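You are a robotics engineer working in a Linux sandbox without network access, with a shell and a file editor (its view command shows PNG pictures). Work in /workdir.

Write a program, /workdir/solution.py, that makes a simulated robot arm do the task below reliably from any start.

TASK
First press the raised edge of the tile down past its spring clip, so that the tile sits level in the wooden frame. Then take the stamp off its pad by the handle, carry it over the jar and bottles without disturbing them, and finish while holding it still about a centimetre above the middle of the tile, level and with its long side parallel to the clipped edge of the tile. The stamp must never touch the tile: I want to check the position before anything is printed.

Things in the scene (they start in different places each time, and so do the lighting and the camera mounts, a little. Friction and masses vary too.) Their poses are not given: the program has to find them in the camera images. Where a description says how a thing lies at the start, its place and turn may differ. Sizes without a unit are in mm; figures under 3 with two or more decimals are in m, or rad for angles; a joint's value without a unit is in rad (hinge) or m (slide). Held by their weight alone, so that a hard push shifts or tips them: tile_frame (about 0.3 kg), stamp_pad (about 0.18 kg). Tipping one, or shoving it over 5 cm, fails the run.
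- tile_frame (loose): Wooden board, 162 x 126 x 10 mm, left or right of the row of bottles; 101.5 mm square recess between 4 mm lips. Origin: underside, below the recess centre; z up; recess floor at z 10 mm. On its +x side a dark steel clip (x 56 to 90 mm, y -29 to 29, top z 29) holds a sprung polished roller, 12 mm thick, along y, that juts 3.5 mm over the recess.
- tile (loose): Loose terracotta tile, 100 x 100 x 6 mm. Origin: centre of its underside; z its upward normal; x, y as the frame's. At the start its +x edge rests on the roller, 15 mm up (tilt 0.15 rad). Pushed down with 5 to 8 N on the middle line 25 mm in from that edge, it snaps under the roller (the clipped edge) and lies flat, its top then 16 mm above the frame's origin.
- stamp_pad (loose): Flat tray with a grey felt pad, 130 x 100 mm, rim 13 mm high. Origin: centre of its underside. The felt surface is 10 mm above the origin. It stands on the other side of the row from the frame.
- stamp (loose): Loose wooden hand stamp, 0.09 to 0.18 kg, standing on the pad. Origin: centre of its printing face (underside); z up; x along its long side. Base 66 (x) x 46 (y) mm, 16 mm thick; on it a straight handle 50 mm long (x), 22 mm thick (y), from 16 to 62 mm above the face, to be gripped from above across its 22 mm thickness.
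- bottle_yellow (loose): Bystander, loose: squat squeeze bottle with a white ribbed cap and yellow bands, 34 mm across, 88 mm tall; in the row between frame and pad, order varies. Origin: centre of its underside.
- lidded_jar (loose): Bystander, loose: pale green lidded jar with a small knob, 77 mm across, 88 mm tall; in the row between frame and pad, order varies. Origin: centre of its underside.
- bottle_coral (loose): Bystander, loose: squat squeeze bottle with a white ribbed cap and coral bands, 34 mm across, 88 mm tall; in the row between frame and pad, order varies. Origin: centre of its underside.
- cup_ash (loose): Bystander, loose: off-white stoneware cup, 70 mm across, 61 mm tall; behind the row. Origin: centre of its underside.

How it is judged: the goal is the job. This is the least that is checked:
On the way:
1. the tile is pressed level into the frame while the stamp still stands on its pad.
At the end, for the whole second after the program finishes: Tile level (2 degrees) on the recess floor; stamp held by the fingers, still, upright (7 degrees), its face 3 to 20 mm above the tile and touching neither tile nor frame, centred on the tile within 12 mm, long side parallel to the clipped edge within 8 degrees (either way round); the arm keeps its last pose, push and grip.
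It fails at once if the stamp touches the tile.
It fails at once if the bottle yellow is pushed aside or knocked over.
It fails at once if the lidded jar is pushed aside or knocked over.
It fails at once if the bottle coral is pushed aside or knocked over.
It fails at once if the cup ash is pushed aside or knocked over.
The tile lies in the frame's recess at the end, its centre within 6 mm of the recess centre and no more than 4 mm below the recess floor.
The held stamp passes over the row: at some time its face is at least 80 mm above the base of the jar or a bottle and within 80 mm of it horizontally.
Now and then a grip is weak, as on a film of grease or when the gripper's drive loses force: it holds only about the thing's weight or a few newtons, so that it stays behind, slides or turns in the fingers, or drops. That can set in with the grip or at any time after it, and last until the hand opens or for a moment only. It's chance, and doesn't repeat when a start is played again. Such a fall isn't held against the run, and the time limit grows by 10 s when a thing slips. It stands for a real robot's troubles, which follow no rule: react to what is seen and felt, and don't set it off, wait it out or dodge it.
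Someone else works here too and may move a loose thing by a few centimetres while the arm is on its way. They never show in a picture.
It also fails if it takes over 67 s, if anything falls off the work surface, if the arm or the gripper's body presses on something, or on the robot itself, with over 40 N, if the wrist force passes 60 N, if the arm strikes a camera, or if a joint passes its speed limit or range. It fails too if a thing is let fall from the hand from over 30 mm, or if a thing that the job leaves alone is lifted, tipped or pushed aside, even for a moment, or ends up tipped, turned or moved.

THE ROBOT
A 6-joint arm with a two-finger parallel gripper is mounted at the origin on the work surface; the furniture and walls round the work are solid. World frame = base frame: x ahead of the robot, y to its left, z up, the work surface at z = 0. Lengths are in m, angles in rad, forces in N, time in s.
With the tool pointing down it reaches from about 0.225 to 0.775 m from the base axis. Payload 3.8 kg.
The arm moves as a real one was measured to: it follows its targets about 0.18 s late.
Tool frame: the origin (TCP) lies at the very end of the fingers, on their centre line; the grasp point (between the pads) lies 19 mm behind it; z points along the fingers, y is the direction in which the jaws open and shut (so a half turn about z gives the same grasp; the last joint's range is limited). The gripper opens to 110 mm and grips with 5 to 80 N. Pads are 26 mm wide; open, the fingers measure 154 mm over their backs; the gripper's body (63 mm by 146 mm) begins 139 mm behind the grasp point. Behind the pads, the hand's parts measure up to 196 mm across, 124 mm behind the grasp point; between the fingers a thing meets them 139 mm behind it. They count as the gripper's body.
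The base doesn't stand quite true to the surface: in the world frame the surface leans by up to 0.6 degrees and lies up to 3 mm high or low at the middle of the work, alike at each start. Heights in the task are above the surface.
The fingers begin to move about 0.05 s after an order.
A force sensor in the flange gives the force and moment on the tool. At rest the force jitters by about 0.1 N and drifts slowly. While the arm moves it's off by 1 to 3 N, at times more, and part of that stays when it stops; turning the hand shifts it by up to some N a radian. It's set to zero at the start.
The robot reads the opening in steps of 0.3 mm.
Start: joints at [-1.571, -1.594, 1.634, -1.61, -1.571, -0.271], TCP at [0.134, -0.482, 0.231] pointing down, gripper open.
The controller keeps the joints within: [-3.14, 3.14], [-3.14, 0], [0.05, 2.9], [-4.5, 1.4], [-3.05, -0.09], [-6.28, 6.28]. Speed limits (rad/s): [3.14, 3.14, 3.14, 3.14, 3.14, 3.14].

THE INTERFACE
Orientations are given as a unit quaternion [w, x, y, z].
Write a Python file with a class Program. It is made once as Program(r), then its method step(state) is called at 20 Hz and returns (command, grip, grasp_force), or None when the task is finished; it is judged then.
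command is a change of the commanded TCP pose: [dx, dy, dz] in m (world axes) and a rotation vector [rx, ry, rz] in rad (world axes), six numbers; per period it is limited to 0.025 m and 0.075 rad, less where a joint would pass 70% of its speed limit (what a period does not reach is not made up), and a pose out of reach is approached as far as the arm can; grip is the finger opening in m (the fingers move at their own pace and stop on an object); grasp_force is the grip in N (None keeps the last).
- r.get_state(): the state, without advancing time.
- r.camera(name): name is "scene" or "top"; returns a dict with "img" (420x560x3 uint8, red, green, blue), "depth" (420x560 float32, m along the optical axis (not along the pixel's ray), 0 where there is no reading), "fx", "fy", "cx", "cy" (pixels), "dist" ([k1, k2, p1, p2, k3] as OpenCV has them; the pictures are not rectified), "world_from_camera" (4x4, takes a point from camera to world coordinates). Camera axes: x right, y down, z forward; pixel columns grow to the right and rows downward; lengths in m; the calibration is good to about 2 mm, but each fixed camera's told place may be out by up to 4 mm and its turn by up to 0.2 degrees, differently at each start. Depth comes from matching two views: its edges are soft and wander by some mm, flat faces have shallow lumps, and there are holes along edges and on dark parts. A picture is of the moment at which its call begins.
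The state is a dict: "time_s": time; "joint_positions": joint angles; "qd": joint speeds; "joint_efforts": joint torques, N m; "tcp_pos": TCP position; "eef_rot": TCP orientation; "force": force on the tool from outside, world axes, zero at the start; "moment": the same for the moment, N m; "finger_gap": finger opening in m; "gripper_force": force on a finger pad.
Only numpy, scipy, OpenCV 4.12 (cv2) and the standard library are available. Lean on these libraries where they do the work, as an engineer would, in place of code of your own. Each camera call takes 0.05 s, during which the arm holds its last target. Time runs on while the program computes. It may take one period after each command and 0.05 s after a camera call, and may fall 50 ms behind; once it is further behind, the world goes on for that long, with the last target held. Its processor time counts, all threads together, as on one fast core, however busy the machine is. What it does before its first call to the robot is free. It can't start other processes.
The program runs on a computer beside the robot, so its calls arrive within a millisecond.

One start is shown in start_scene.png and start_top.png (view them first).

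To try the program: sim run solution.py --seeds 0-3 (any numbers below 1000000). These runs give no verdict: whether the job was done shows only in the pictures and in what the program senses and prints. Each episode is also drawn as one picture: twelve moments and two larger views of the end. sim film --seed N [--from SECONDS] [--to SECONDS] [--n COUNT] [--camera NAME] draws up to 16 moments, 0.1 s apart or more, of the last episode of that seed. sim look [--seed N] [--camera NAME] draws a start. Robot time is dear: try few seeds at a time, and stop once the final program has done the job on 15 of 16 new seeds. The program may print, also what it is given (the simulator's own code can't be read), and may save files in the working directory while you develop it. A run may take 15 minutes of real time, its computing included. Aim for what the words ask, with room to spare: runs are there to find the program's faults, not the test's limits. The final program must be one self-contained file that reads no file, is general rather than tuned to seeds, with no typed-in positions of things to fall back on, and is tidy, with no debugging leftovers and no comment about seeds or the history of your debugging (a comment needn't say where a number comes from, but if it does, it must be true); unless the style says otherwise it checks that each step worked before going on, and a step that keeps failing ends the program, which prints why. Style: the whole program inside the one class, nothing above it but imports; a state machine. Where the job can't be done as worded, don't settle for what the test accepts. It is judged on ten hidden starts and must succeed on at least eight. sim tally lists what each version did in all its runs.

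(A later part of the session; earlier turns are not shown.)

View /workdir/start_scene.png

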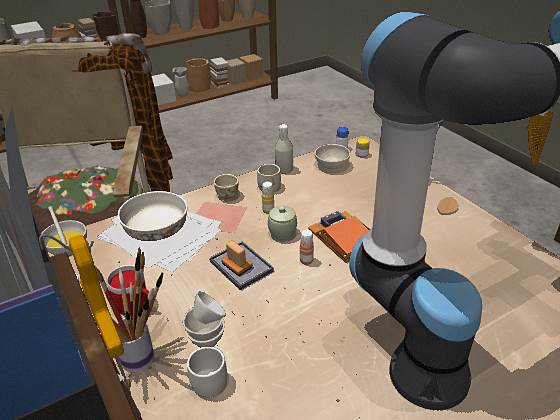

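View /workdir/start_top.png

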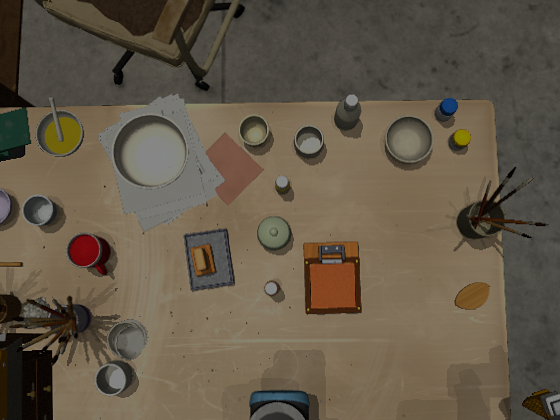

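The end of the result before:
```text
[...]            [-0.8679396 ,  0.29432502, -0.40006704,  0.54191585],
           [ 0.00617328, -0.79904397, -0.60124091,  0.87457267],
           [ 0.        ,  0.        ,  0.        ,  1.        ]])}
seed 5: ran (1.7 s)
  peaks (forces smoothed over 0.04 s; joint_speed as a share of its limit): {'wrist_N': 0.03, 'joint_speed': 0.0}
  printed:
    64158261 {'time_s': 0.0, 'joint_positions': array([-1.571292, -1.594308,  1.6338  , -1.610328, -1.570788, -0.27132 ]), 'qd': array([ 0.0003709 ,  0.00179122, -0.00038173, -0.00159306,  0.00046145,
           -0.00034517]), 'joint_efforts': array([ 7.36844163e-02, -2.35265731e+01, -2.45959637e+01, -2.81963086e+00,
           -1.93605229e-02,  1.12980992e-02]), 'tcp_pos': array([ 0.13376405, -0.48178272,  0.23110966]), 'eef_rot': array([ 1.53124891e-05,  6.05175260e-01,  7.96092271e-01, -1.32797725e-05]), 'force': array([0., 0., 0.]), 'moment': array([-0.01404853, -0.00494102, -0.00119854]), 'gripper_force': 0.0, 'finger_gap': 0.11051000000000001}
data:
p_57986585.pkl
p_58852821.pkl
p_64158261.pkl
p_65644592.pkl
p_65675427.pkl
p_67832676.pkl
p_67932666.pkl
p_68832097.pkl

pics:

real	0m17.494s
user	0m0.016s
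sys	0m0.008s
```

```bash
cd /workdir; i=0; for h in $(grep -oP "^\s+\K\d+(?= \{)" log0); do mv data/p_$h.pkl data/s$i.pkl; i=$((i+1)); done
cat > lib.py <<'E'
import numpy as np,cv2,pickle
def load(i): return pickle.load(open(f'data/s{i}.pkl','rb'))
def K(c): return np.array([[c['fx'],0,c['cx']],[0,c['fy'],c['cy']],[0,0,1]])
def cloud(c,depth=None):
    v,u=np.mgrid[:420,:560]
    n=cv2.undistortPoints(np.stack([u,v],-1).reshape(-1,1,2).astype(np.float32),K(c),c['dist']).reshape(420,560,2)
    d=c['depth'] if depth is None else depth
    p=np.dstack([n,np.ones((420,560))])*d[...,None]
    T=c['world_from_camera']; P=p@T[:3,:3].T+T[:3,3]; P[d==0]=np.nan; return P
def proj(c,P):
    T=c['world_from_camera']; p=(P-T[:3,3])@T[:3,:3]; n=p[...,:2]/p[...,2:]; r=(n**2).sum(-1,keepdims=True)
    return n*(1+c['dist'][0]*r)*[c['fx'],c['fy']]+[c['cx'],c['cy']]
def col(z,a,b):
    o=cv2.applyColorMap((np.clip(np.nan_to_num((z-a)/(b-a)),0,1)*255).astype(np.uint8),cv2.COLORMAP_TURBO); o[np.isnan(z)]=0; return o
E
cat > v.py <<'E'
from lib import *
A=[];B=[];S=[]
for i in range(8):
    d=load(i);c=d['top'][0];P=cloud(c)
    sl=np.s_[120:350,150:410]
    A.append(cv2.resize(c['img'][sl][...,::-1],None,fx=2,fy=2,interpolation=cv2.INTER_CUBIC))
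    B.append(cv2.resize(col(P[...,2],-.01,.08)[sl],None,fx=2,fy=2,interpolation=0))
    S.append(cv2.resize(d['scene'][0]['img'][130:330,150:410,::-1],None,fx=2,fy=2,interpolation=cv2.INTER_CUBIC))
for n,X in(('a',A),('b',B),('c',S)): cv2.imwrite(n+'.png',np.vstack([np.hstack(X[:4]),np.hstack(X[4:])]))
E
python3 v.py
```

View /workdir/a.png

View /workdir/b.png

View /workdir/c.png

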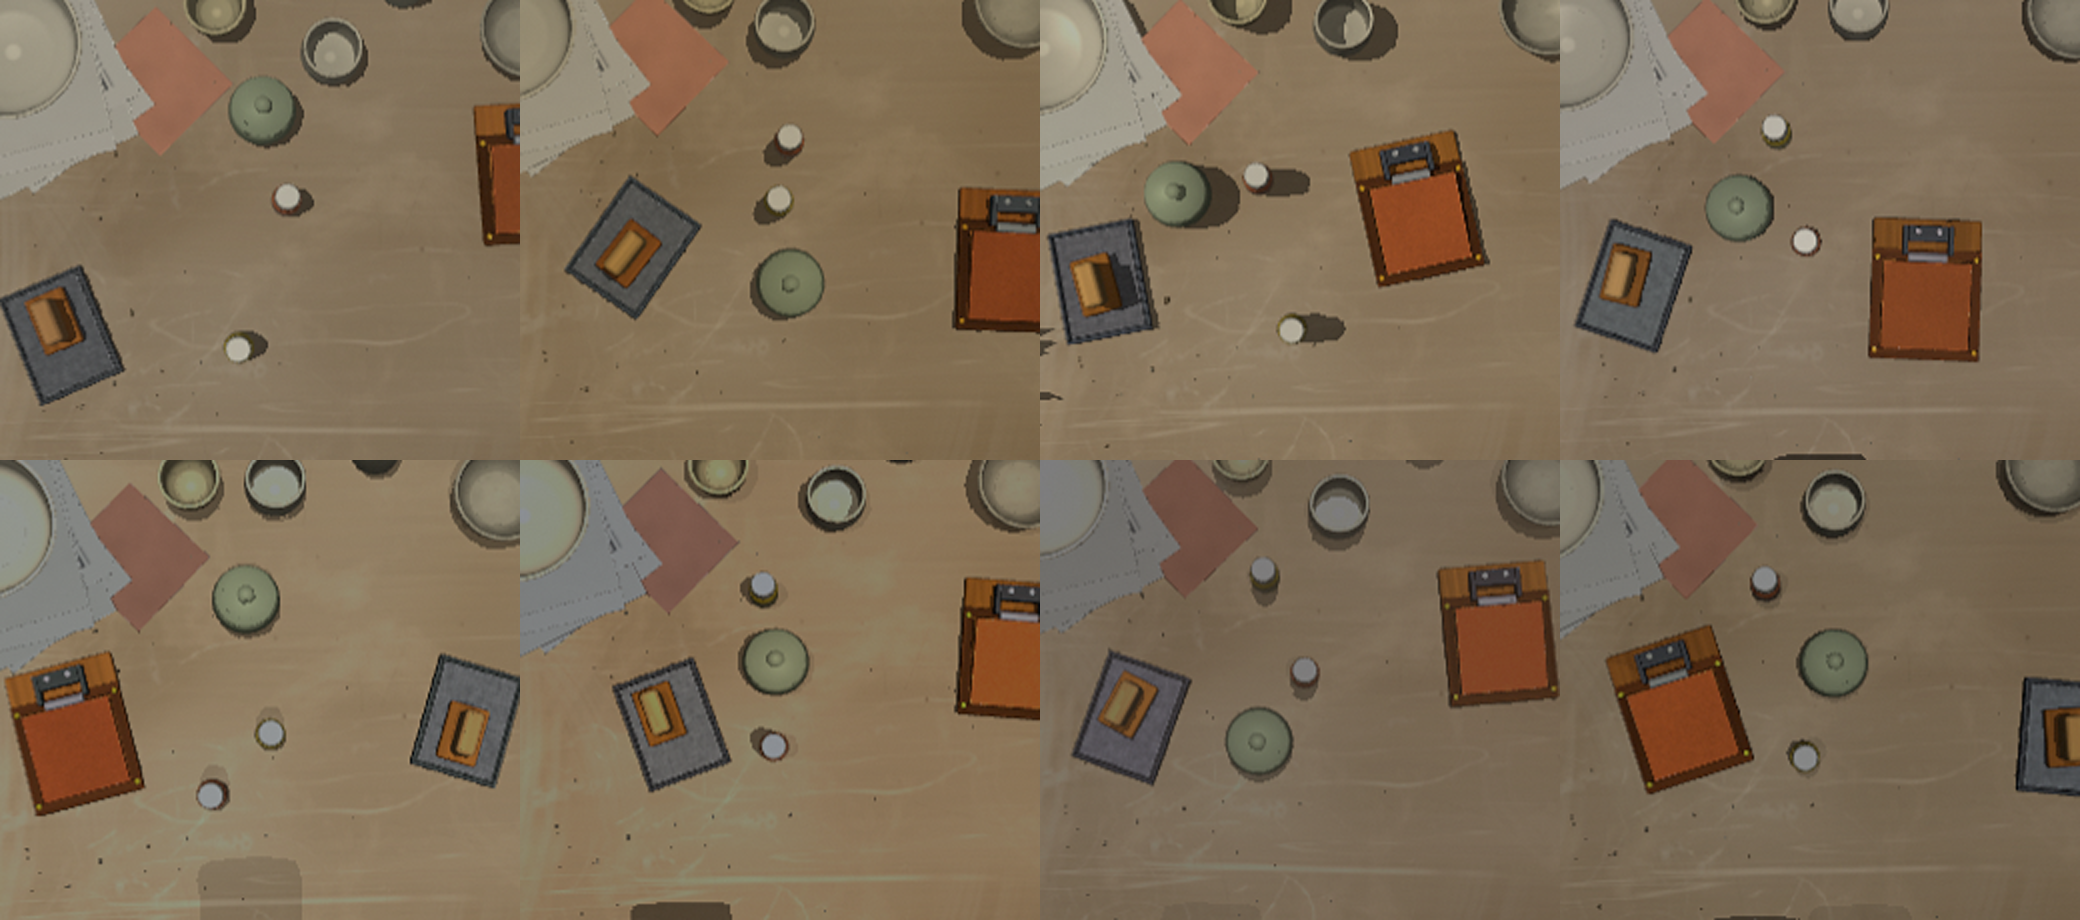

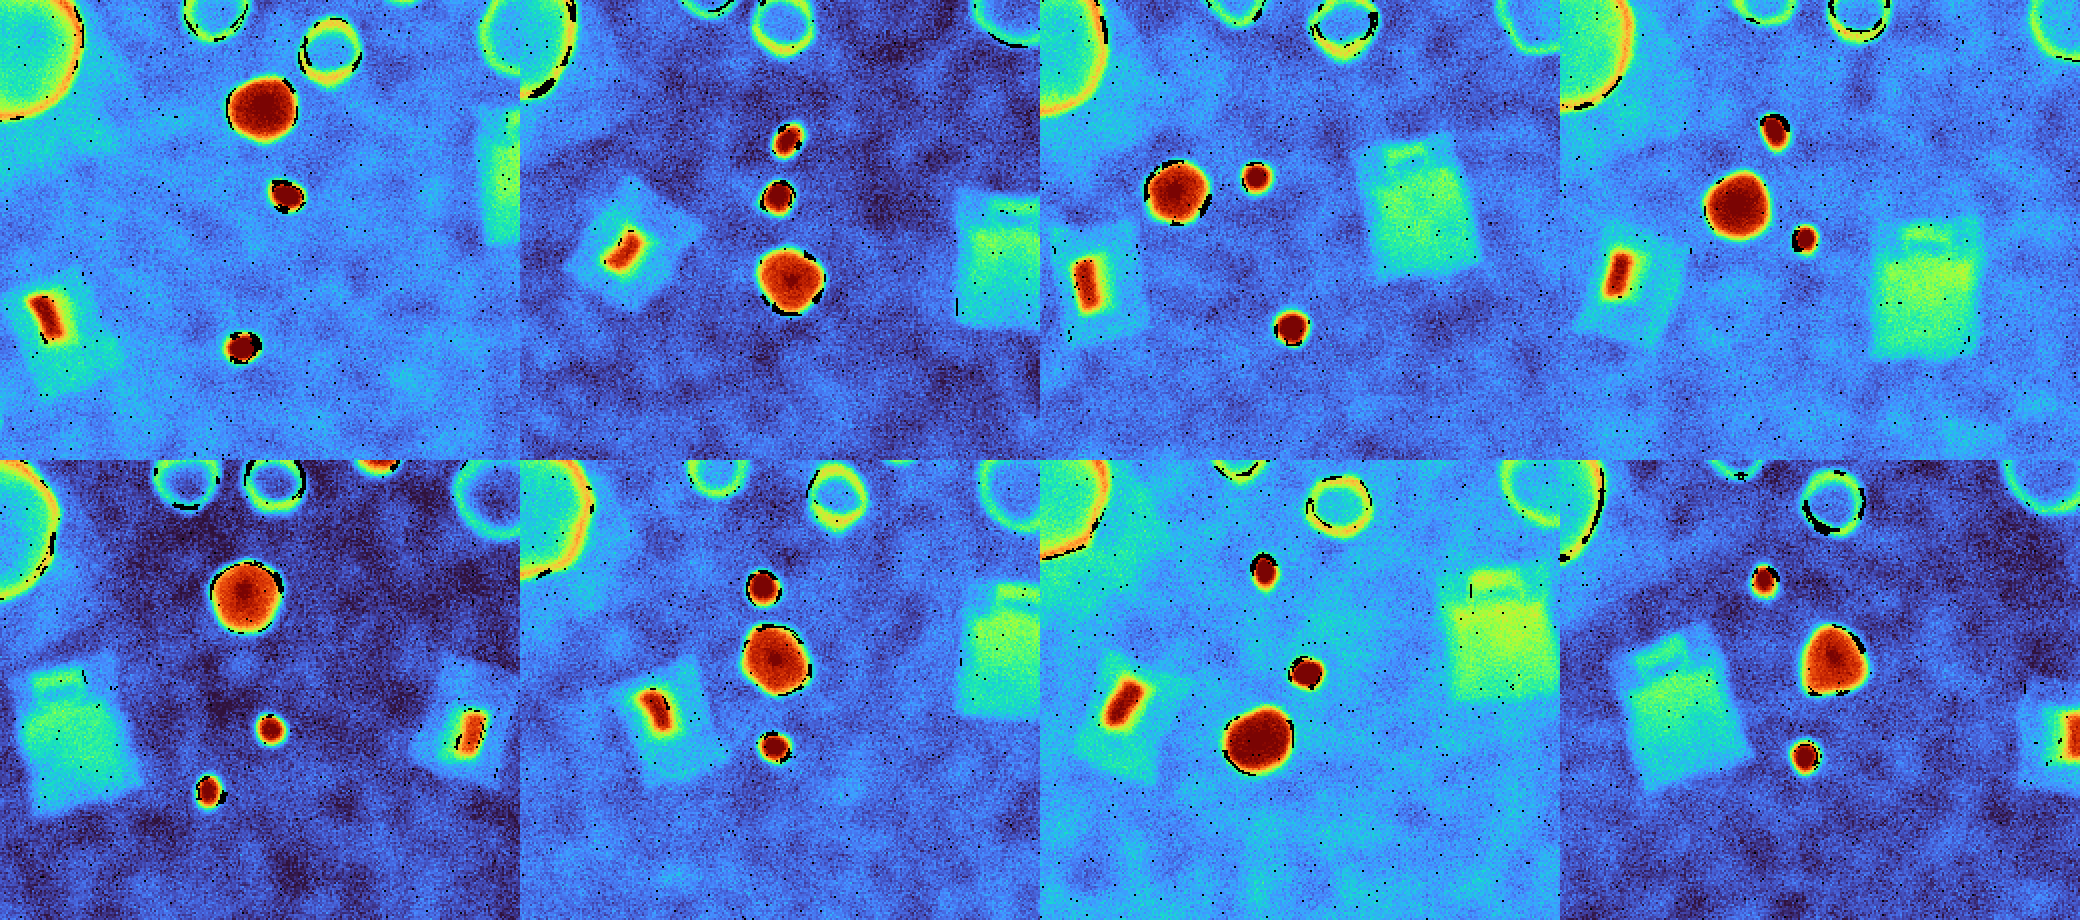

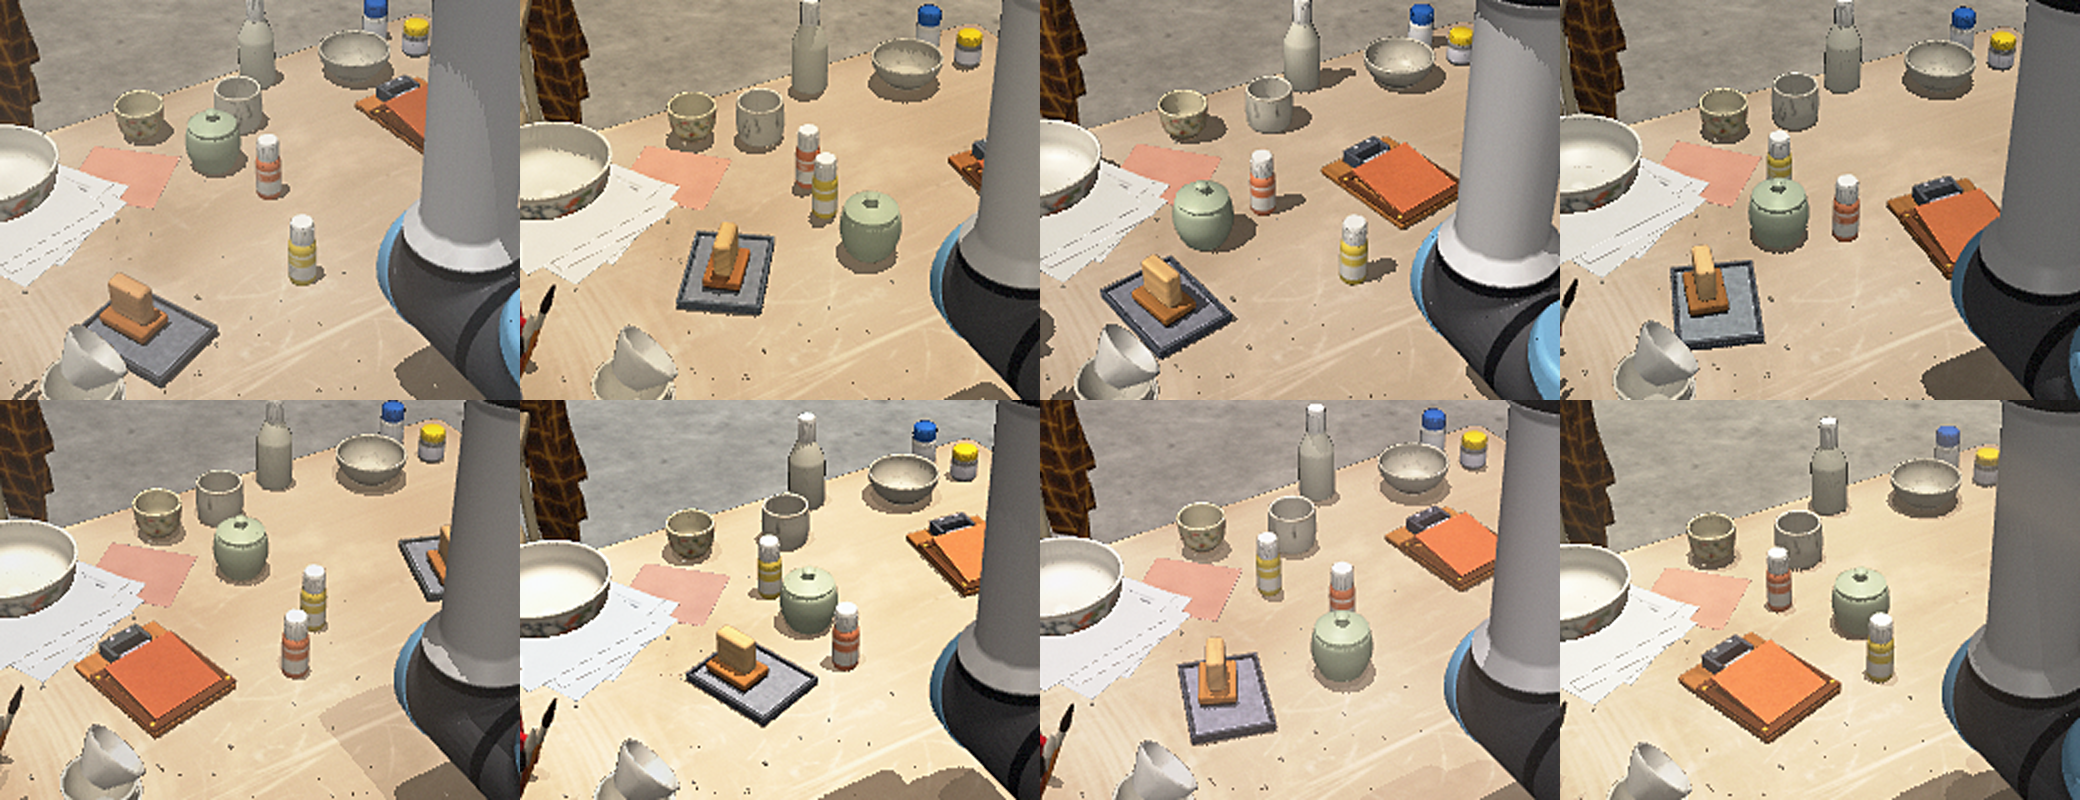

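```bash
cd /workdir; cat > v.py <<'E'
from lib import *
np.set_printoptions(precision=4,suppress=True)
A=[];S=[]
for i in range(8):
    d=load(i)
    for n in('top','scene'):
        c=d[n][0];P=cloud(c)
        m=(P[...,0]>.2)&(P[...,0]<.7)&(abs(P[...,1])<.4)&(abs(P[...,2])<.02);Q=P[m]
        k=np.ones(len(Q),bool);X=np.c_[Q[:,0]-.45,Q[:,1],np.ones(len(Q))]
        for t in(.008,.005,.004,.004):
            w=np.linalg.lstsq(X[k],Q[k,2],rcond=None)[0];k=abs(X@w-Q[:,2])<t
        dd=(d[n][0]['depth']-d[n][1]['depth'])[m]
        print(i,n,w,(X@w-Q[:,2])[k].std(),np.median(abs(dd)),np.abs(d[n][0]['img'].astype(int)-d[n][1]['img']).mean())
        im=c['img'].astype(float)+1
        s=(im[...,0]-im[...,2])/(im[...,0]+im[...,2]); g=(im[...,0]-im[...,1])/(im[...,0]+im[...,1])
        sl=np.s_[150:350,130:460]
        (A if n=='top' else S).append(np.vstack([col(s,0,1)[sl],col(g,0,.6)[sl]]))
for n,X in(('a',A),('c',S)): cv2.imwrite(n+'.png',cv2.resize(np.vstack([np.hstack(X[:4]),np.hstack(X[4:])]),None,fx=1.5,fy=1.5,interpolation=0))
c=d['top'][0];cv2.imwrite('b.png',cv2.resize(np.hstack([c['img'][...,::-1],col(cloud(c)[...,2],0,.3)]),None,fx=1.6,fy=1.6))
E
python3 v.py
```

View /workdir/a.png

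View /workdir/b.png

View /workdir/c.png

```text
0 top [0.0013 0.0038 0.0061] 0.00211770756885424 0.002928257 0.7165192743764173
0 scene [ 0.0006  0.007  -0.0019] 0.0020788850343531453 0.0031268 2.0328472222222222
1 top [-0.0022  0.0046 -0.0011] 0.0021381434021365067 0.0029871464 0.7308064058956916
1 scene [0.0027 0.0055 0.0005] 0.002061682681914377 0.0032122135 2.0989143990929704
2 top [0.0019 0.0046 0.0029] 0.002147970664563226 0.0030094385 0.732202380952381
2 scene [0.007  0.0072 0.0021] 0.002069659493385186 0.003145218 2.108110827664399
3 top [-0.0021  0.0009  0.0054] 0.002129617270187987 0.0029621124 0.7335501700680273
3 scene [ 0.0024  0.0015 -0.0007] 0.0020041680320628777 0.003082335 2.1830257936507937
4 top [-0.0025  0.0024 -0.0031] 0.002113315340984106 0.0028972626 0.7228330498866213
4 scene [0.0035 0.005  0.0004] 0.0020483891907540366 0.0032404661 2.068660714285714
5 top [-0.0003  0.0029  0.0023] 0.0021244649820180406 0.0030281544 0.7511536281179139
5 scene [-0.0002  0.0018 -0.0012] 0.0019999934550103786 0.003045082 2.0501842403628117
6 top [0.0026 0.0012 0.0096] 0.0021382216444682093 0.0029640794 0.7694231859410431
6 scene [0.0037 0.0001 0.006 ] 0.0020483862421918123 0.0031682253 1.985372732426304
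7 top [ 0.0022  0.0036 -0.0015] 0.0021306851783578665 0.002940178 0.770079365079365
7 scene [ 0.001   0.0017 -0.0023] 0.0019813860383498414 0.003203392 2.0312273242630385
```

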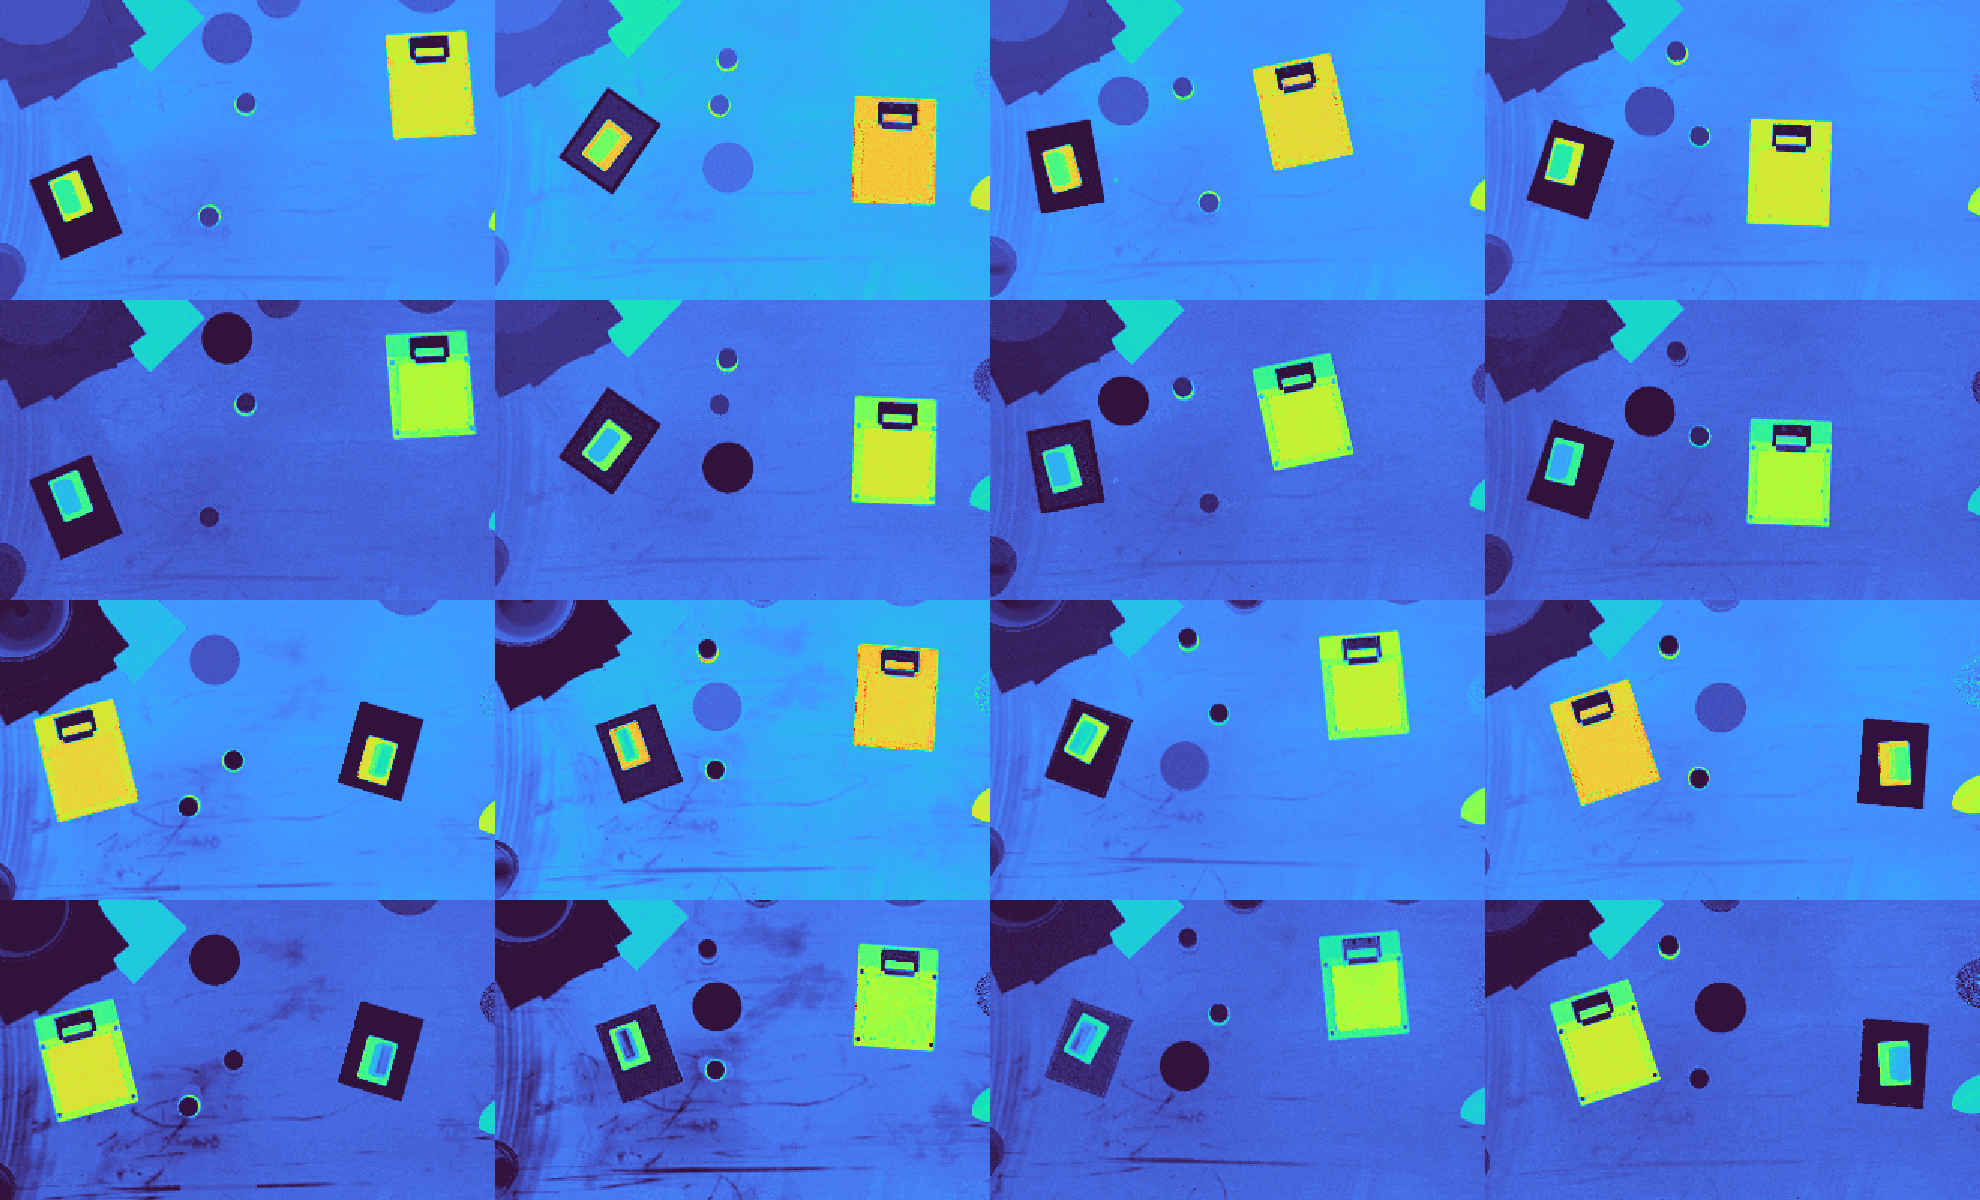

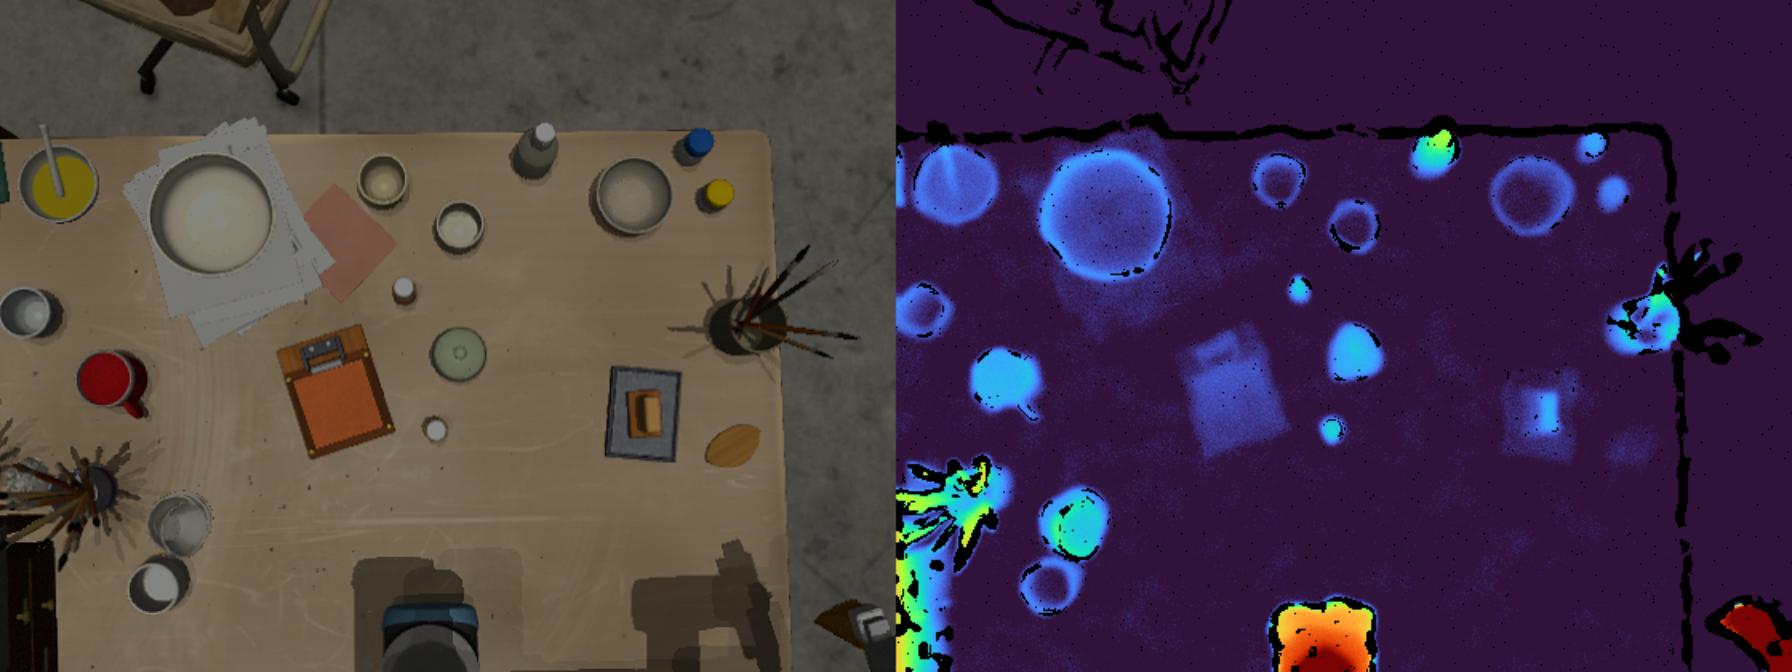

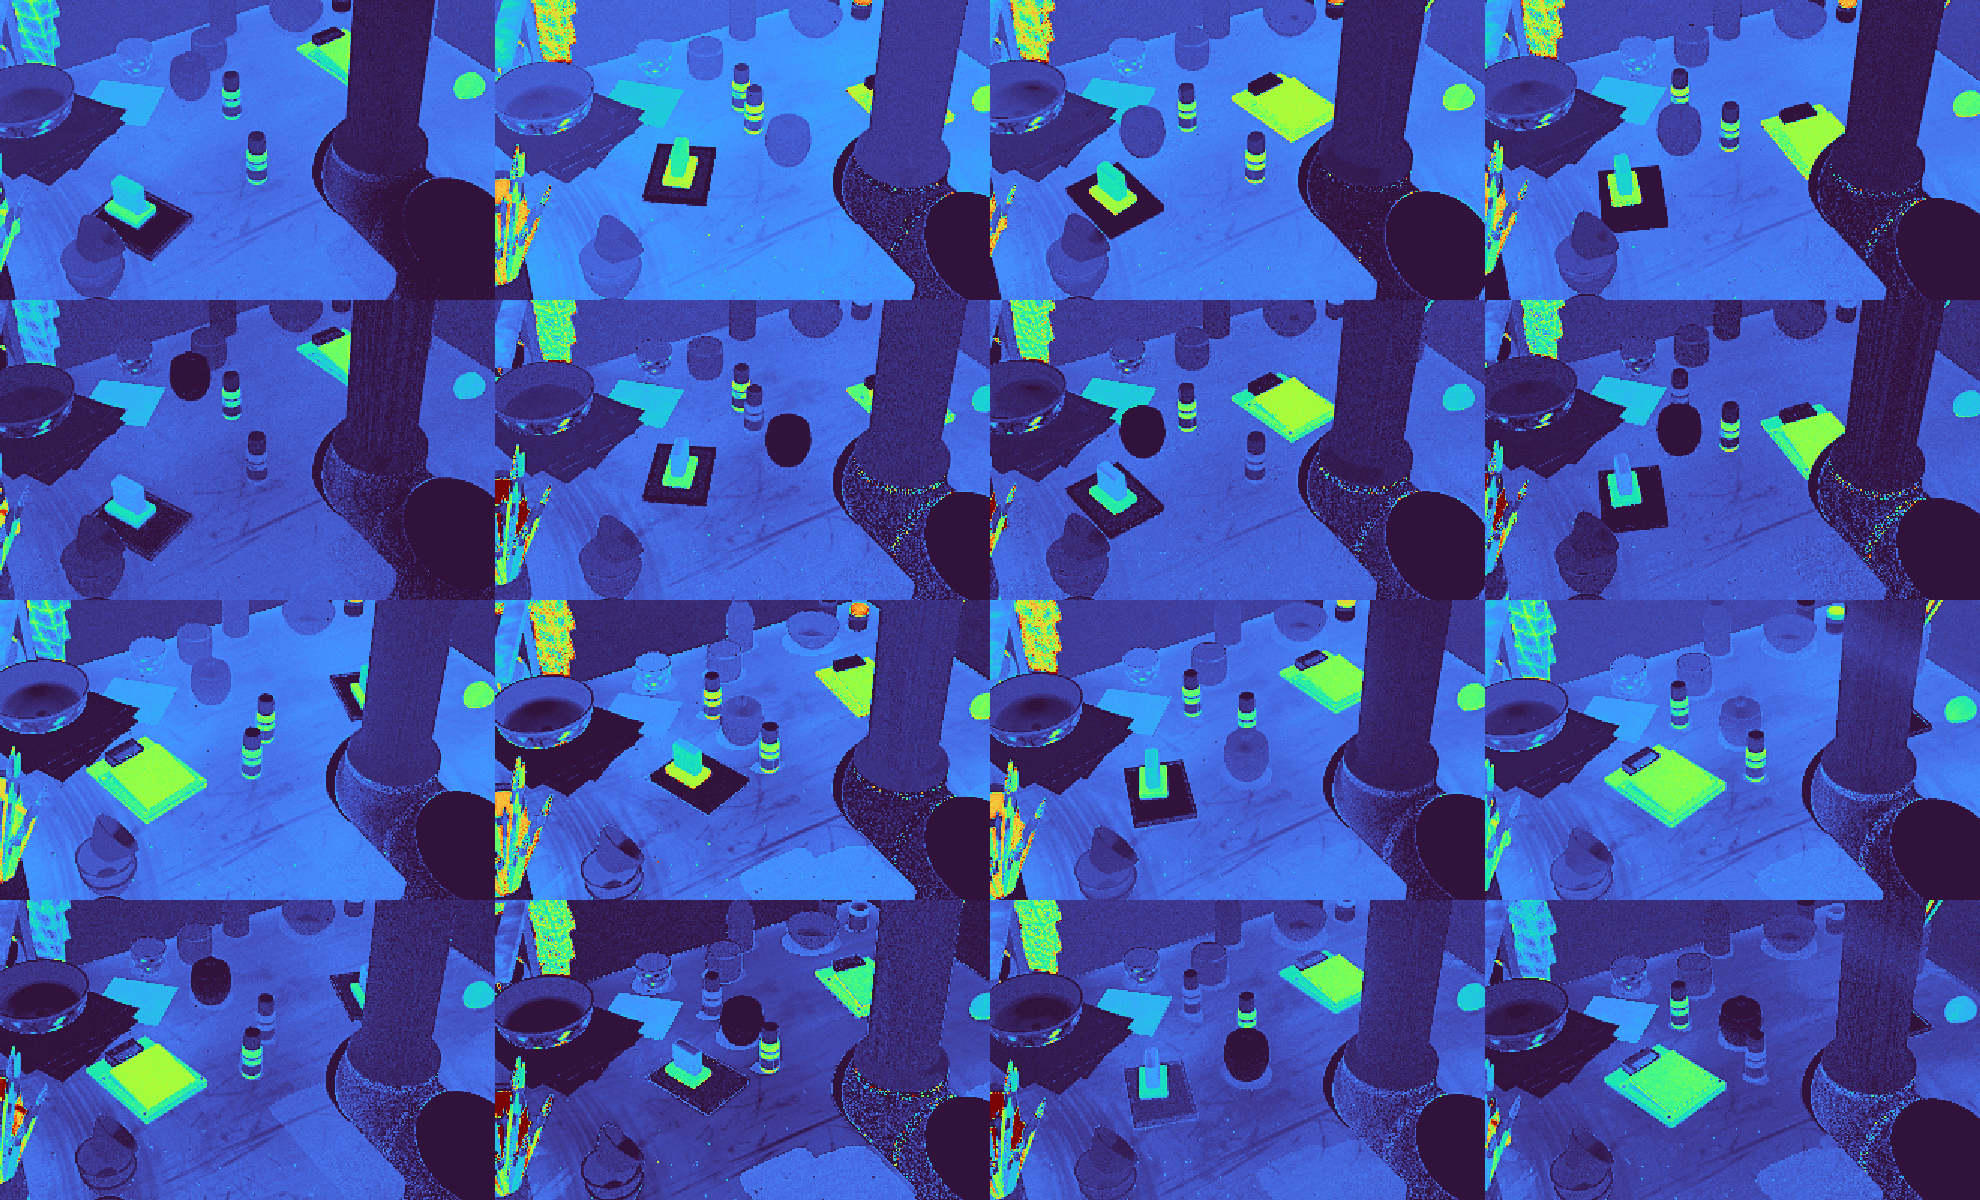

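```bash
cd /workdir; cat > proto.py <<'E'
import numpy as np, cv2, pickle
from scipy.spatial.transform import Rotation as Ro
def K(c): return np.array([[c['fx'],0,c['cx']],[0,c['fy'],c['cy']],[0,0,1]])
def rays(c):
    v,u=np.mgrid[:420,:560]
    n=cv2.undistortPoints(np.stack([u,v],-1).reshape(-1,1,2).astype(np.float32),K(c),c['dist']).reshape(420,560,2)
    T=c['world_from_camera'];return np.dstack([n,np.ones((420,560))])@T[:3,:3].T,T[:3,3]
def find(c):
    R,o=rays(c);P=o+R*c['depth'][...,None];im=c['img']+1.;w=np.log(im[...,0]/im[...,2])
    G=o+R*((0-o[2])/R[...,2:]);work=(G[...,0]>.22)&(G[...,0]<.7)&(abs(G[...,1])<.45)
    w-=np.median(w[work]);n,l,s,_=cv2.connectedComponentsWithStats(((w>.6)&work).astype(np.uint8))
    def rect(m,z):
        q=o+R[m]*((z-o[2])/R[m][:,2:]);(x,y),(a,b),t=cv2.minAreaRect((q[:,:2]*1000).astype(np.float32));t=np.radians(t)+(np.pi/2 if a<b else 0)
        print(a,b);return np.array([x/1e3,y/1e3]),(t+np.pi/2)%np.pi-np.pi/2
    k=1+s[1:,4].argmax();f,fy=rect(l==k,.01);f-=.018*np.array([np.cos(fy),np.sin(fy)])
    ks=[j for j in range(1,n) if j!=k and s[j,4]>100 and np.median(P[l==j][:,2])>.02]
    st,sy=rect(l==max(ks,key=lambda j:s[j,4]),.026);return f,fy,st,sy
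class Program:
    def __init__(s,r): s.r=r;s.g=s.run();s.log=[];s.sh=[];s.grip=0.;s.F=40;s.tag=''
    def step(s,st):
        s.st=st;s.log.append((s.tag,st))
        try: return next(s.g),s.grip,s.F
        except StopIteration: pickle.dump((s.log,s.sh,s.found),open('data/r_%d.pkl'%(s.found[0][1]*1000),'wb'))
    def snap(s,t): s.sh.append((t,s.st,s.r.camera('top'),s.r.camera('scene')));s.tag=t;print(t,s.st['time_s'],s.st['tcp_pos'].round(4),s.p.round(4),s.st['force'].round(2),s.st['moment'].round(3),s.st['finger_gap'],s.st['gripper_force'])
    def wait(s,n):
        for i in range(n): yield np.zeros(6)
    def go(s,p,yaw,v=.25):
        R=Ro.from_euler('z',yaw)*Ro.from_euler('x',np.pi);d=np.r_[np.array(p)-s.p,(R*s.R.inv()).as_rotvec()]
        n=int(max(np.linalg.norm(d[:3])/v,np.linalg.norm(d[3:])/.7,.6)*20);u=np.linspace(0,1,n+1)
        for k in np.diff(u**3*(10-15*u+6*u*u)): yield d*k
        s.p=np.array(p);s.R=R;yield from s.wait(8)
    def run(s):
        s.p=s.st['tcp_pos'].copy();s.R=Ro.from_quat(np.roll(s.st['eef_rot'],-1));s.snap('start')
        f,fy,t,ty=s.found=find(s.sh[0][2]);print(s.found)
        q=f+.025*np.array([np.cos(fy),np.sin(fy)]);y=fy+np.pi/2
        yield from s.go([*q,.16],y);s.snap('above')
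        yield from s.go([*q,.05],y);s.snap('low')
        f0=s.st['force'][2]
        while s.st['force'][2]-f0<12 and s.p[2]>.008:
            s.p[2]-=.0004;yield np.r_[0,0,-.0004,0,0,0]
        yield from s.wait(8);s.snap('pressed')
        yield from s.go([*q,.16],y);s.grip=.07
        yield from s.go([*t,.16],ty);s.snap('above2')
        yield from s.go([*t,.095],ty);s.snap('low2')
        yield from s.go([*t,.035],ty);s.snap('around')
        s.grip=0;yield from s.wait(20);s.snap('closed')
        yield from s.go([*t,.055],ty);s.snap('lift')
        yield from s.go([*t,.15],ty);s.snap('up')
        yield from s.go([*f,.15],y);s.snap('over')
        yield from s.go([*f,.055],y);s.snap('end')
E
sim run proto.py --seeds 0; sim run proto.py --seeds 7;  sim run proto.py --seeds 1; ls data pics
```

```text
seed 0: ran (23.1 s)
  peaks (forces smoothed over 0.04 s; joint_speed as a share of its limit): {'wrist_N': 19.85, 'joint_speed': 0.58}
  printed:
    start 0.0 [ 0.1337 -0.4818  0.2311] [ 0.1337 -0.4818  0.2311] [0. 0. 0.] [-0.    -0.001  0.001] 0.11051000000000001 0.0
    159.6533966064453 125.19071197509766
    64.15806579589844 44.99240493774414
    (array([ 0.56319579, -0.31083113]), np.float64(0.06536528326279889), array([0.40978363, 0.233383  ]), np.float64(0.40917023369815997))
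    above 2.45 [ 0.5881 -0.3092  0.16  ] [ 0.5881 -0.3092  0.16  ] [ 0.34  0.1  -0.37] [ 0.001 -0.019  0.004] 0.000514 0.0
    low 3.55 [ 0.5881 -0.3092  0.0503] [ 0.5881 -0.3092  0.05  ] [ 0.68 -0.23  0.18] [-0.003 -0.032 -0.003] 0.000514 0.0
    pressed 8.6 [ 0.5888 -0.3097  0.0153] [ 0.5881 -0.3092  0.0136] [-3.07  2.78 19.54] [1.002 1.298 0.008] 0.000514 9.582222966710106
    above2 12.35 [0.4098 0.2333 0.16  ] [0.4098 0.2334 0.16  ] [ 3.91 -4.86 -0.25] [-0.162 -0.132 -0.026] 0.06990400000000001 0.0
    low2 13.45 [0.4098 0.2334 0.0952] [0.4098 0.2334 0.095 ] [ 3.17 -4.69  0.27] [-0.16  -0.129 -0.031] 0.06990400000000001 0.0
    around 14.55 [0.4098 0.2334 0.0351] [0.4098 0.2334 0.035 ] [ 3.58 -4.82  0.19] [-0.17  -0.141 -0.032] 0.06990400000000001 0.0
    closed 15.65 [0.4097 0.2333 0.0349] [0.4098 0.2334 0.035 ] [ 3.81 -5.12 -0.84] [-0.155 -0.13  -0.016] 0.020046 39.99204218387604
    lift 16.75 [0.4097 0.2334 0.0549] [0.4098 0.2334 0.055 ] [ 3.58 -4.35 -1.36] [-0.139 -0.136 -0.033] 0.020046 39.992035031318665
    up 17.85 [0.4098 0.2334 0.1497] [0.4098 0.2334 0.15  ] [ 3.44 -4.25 -1.72] [-0.154 -0.141 -0.029] 0.020046 39.99191164970398
    over 20.6 [ 0.5631 -0.3108  0.1499] [ 0.5632 -0.3108  0.15  ] [ 1.14 -0.3  -1.02] [-0.003 -0.036 -0.016] 0.020046 39.99186336994171
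    end 21.7 [ 0.5631 -0.3108  0.0551] [ 0.5632 -0.3108  0.055 ] [ 0.7  -0.18 -1.28] [ 0.014 -0.038 -0.005] 0.020046 39.99189019203186
seed 0 drawn, picture: /workdir/pics/film_9_0.png
1 run
seed 7: ran (24.55 s)
  peaks (forces smoothed over 0.04 s; joint_speed as a share of its limit): {'wrist_N': 24.87, 'joint_speed': 0.42}
  printed:
    start 0.0 [ 0.1338 -0.4818  0.2311] [ 0.1338 -0.4818  0.2311] [0. 0. 0.] [ 0.011 -0.004 -0.01 ] 0.11051000000000001 0.0
    160.0068359375 124.44127655029297
    64.36434173583984 45.303409576416016
    (array([0.45482635, 0.12235913]), np.float64(0.29984084633719554), array([ 0.43307388, -0.30617438]), np.float64(0.03805228595235288))
    above 3.3 [0.4787 0.1297 0.16  ] [0.4787 0.1297 0.16  ] [-0.02 -0.06  0.  ] [ 0.004 -0.016 -0.007] 0.000514 0.0
    low 4.4 [0.4787 0.1298 0.0502] [0.4787 0.1297 0.05  ] [ 0.03 -0.34 -0.  ] [-0.003  0.006  0.013] 0.000514 0.0
    pressed 9.35 [0.4795 0.1298 0.0157] [0.4787 0.1297 0.0144] [-6.95 -0.13 24.02] [-0.077  2.34   0.009] 0.000514 11.892421952798031
    above2 13.45 [ 0.4331 -0.3061  0.16  ] [ 0.4331 -0.3062  0.16  ] [-1.02 -2.4   0.3 ] [-0.041  0.03  -0.027] 0.06990400000000001 0.0
    low2 14.55 [ 0.4331 -0.3061  0.0951] [ 0.4331 -0.3062  0.095 ] [-0.99 -2.48  0.16] [-0.048  0.018 -0.013] 0.06990400000000001 0.0
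    around 15.65 [ 0.4331 -0.3061  0.0351] [ 0.4331 -0.3062  0.035 ] [-1.19 -2.36  0.41] [-0.057  0.03  -0.009] 0.06990400000000001 0.0
    closed 16.75 [ 0.4331 -0.3062  0.035 ] [ 0.4331 -0.3062  0.035 ] [-1.24 -2.44  0.23] [-0.013  0.059 -0.015] 0.020046 39.99602437019348
    lift 17.85 [ 0.433  -0.3061  0.0548] [ 0.4331 -0.3062  0.055 ] [-1.05 -2.14 -2.29] [-0.066  0.018 -0.018] 0.020046 39.99578833580017
    up 18.95 [ 0.433  -0.3061  0.1496] [ 0.4331 -0.3062  0.15  ] [-0.97 -2.39 -1.71] [-0.053  0.03  -0.008] 0.020046 39.99582767486572
    over 22.05 [0.4547 0.1224 0.1499] [0.4548 0.1224 0.15  ] [ 0.16 -0.27 -1.68] [-0.     0.004 -0.001] 0.020046 39.995877742767334
    end 23.15 [0.4547 0.1224 0.0551] [0.4548 0.1224 0.055 ] [-0.06  0.03 -1.5 ] [0.004 0.004 0.01 ] 0.020046 39.99585807323456
seed 7 drawn, picture: /workdir/pics/film_10_7.png
1 run
seed 1: ran (24.3 s)
  peaks (forces smoothed over 0.04 s; joint_speed as a share of its limit): {'wrist_N': 24.04, 'joint_speed': 0.59}
  printed:
    start 0.0 [ 0.1338 -0.4818  0.2311] [ 0.1338 -0.4818  0.2311] [0. 0. 0.] [0.012 0.008 0.005] 0.11051000000000001 0.0
    124.94444274902344 159.42788696289062
    44.430015563964844 65.04672241210938
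    (array([ 0.42515336, -0.27737905]), np.float64(-0.06033484660212629), array([0.45893198, 0.15499269]), np.float64(-0.6754170006492011))
    above 2.0 [ 0.45   -0.2789  0.16  ] [ 0.4501 -0.2789  0.16  ] [-1.08 -0.57  0.08] [-0.003 -0.002  0.007] 0.000514 0.0
    low 3.1 [ 0.4501 -0.2789  0.0502] [ 0.4501 -0.2789  0.05  ] [-1.23 -0.19  0.41] [ 0.005 -0.012  0.02 ] 0.000514 0.0
    pressed 8.1 [ 0.4507 -0.2795  0.0154] [ 0.4501 -0.2789  0.014 ] [-5.41  3.94 23.59] [1.514 1.561 0.013] 0.000514 11.528499468695372
    above2 12.7 [0.4589 0.155  0.16  ] [0.4589 0.155  0.16  ] [-4.93  3.43  0.57] [-0.     0.013 -0.036] 0.06990400000000001 0.0
    low2 13.8 [0.4589 0.155  0.0951] [0.4589 0.155  0.095 ] [-4.64  3.74  0.1 ] [ 0.026  0.021 -0.03 ] 0.06990400000000001 0.0
    around 14.9 [0.4589 0.155  0.0351] [0.4589 0.155  0.035 ] [-4.75  3.83  0.16] [ 0.023  0.018 -0.039] 0.06990400000000001 0.0
    closed 16.0 [0.4588 0.155  0.0349] [0.4589 0.155  0.035 ] [-4.95  3.57 -1.16] [ 0.036  0.049 -0.041] 0.020046 39.99521613121033
    lift 17.1 [0.4588 0.155  0.0548] [0.4589 0.155  0.055 ] [-4.92  3.69 -1.84] [ 0.032  0.028 -0.029] 0.020046 39.99527871608734
    up 18.2 [0.4588 0.155  0.1496] [0.4589 0.155  0.15  ] [-4.7   3.47 -1.68] [ 0.018  0.018 -0.051] 0.020046 39.99503016471863
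    over 21.8 [ 0.4251 -0.2773  0.1498] [ 0.4252 -0.2774  0.15  ] [-0.86 -0.07 -1.38] [-0.007  0.004  0.013] 0.020046 39.99517858028412
    end 22.9 [ 0.4251 -0.2773  0.0551] [ 0.4252 -0.2774  0.055 ] [-0.47 -0.17 -1.4 ] [-0.009  0.005  0.009] 0.020046 39.9952232837677
seed 1 drawn, picture: /workdir/pics/film_11_1.png
1 run
data:
r_-277.pkl
r_-310.pkl
r_122.pkl
s0.pkl
s1.pkl
s2.pkl
s3.pkl
s4.pkl
s5.pkl
s6.pkl
s7.pkl

pics:
film_10_7.png
film_11_1.png
film_9_0.png
```

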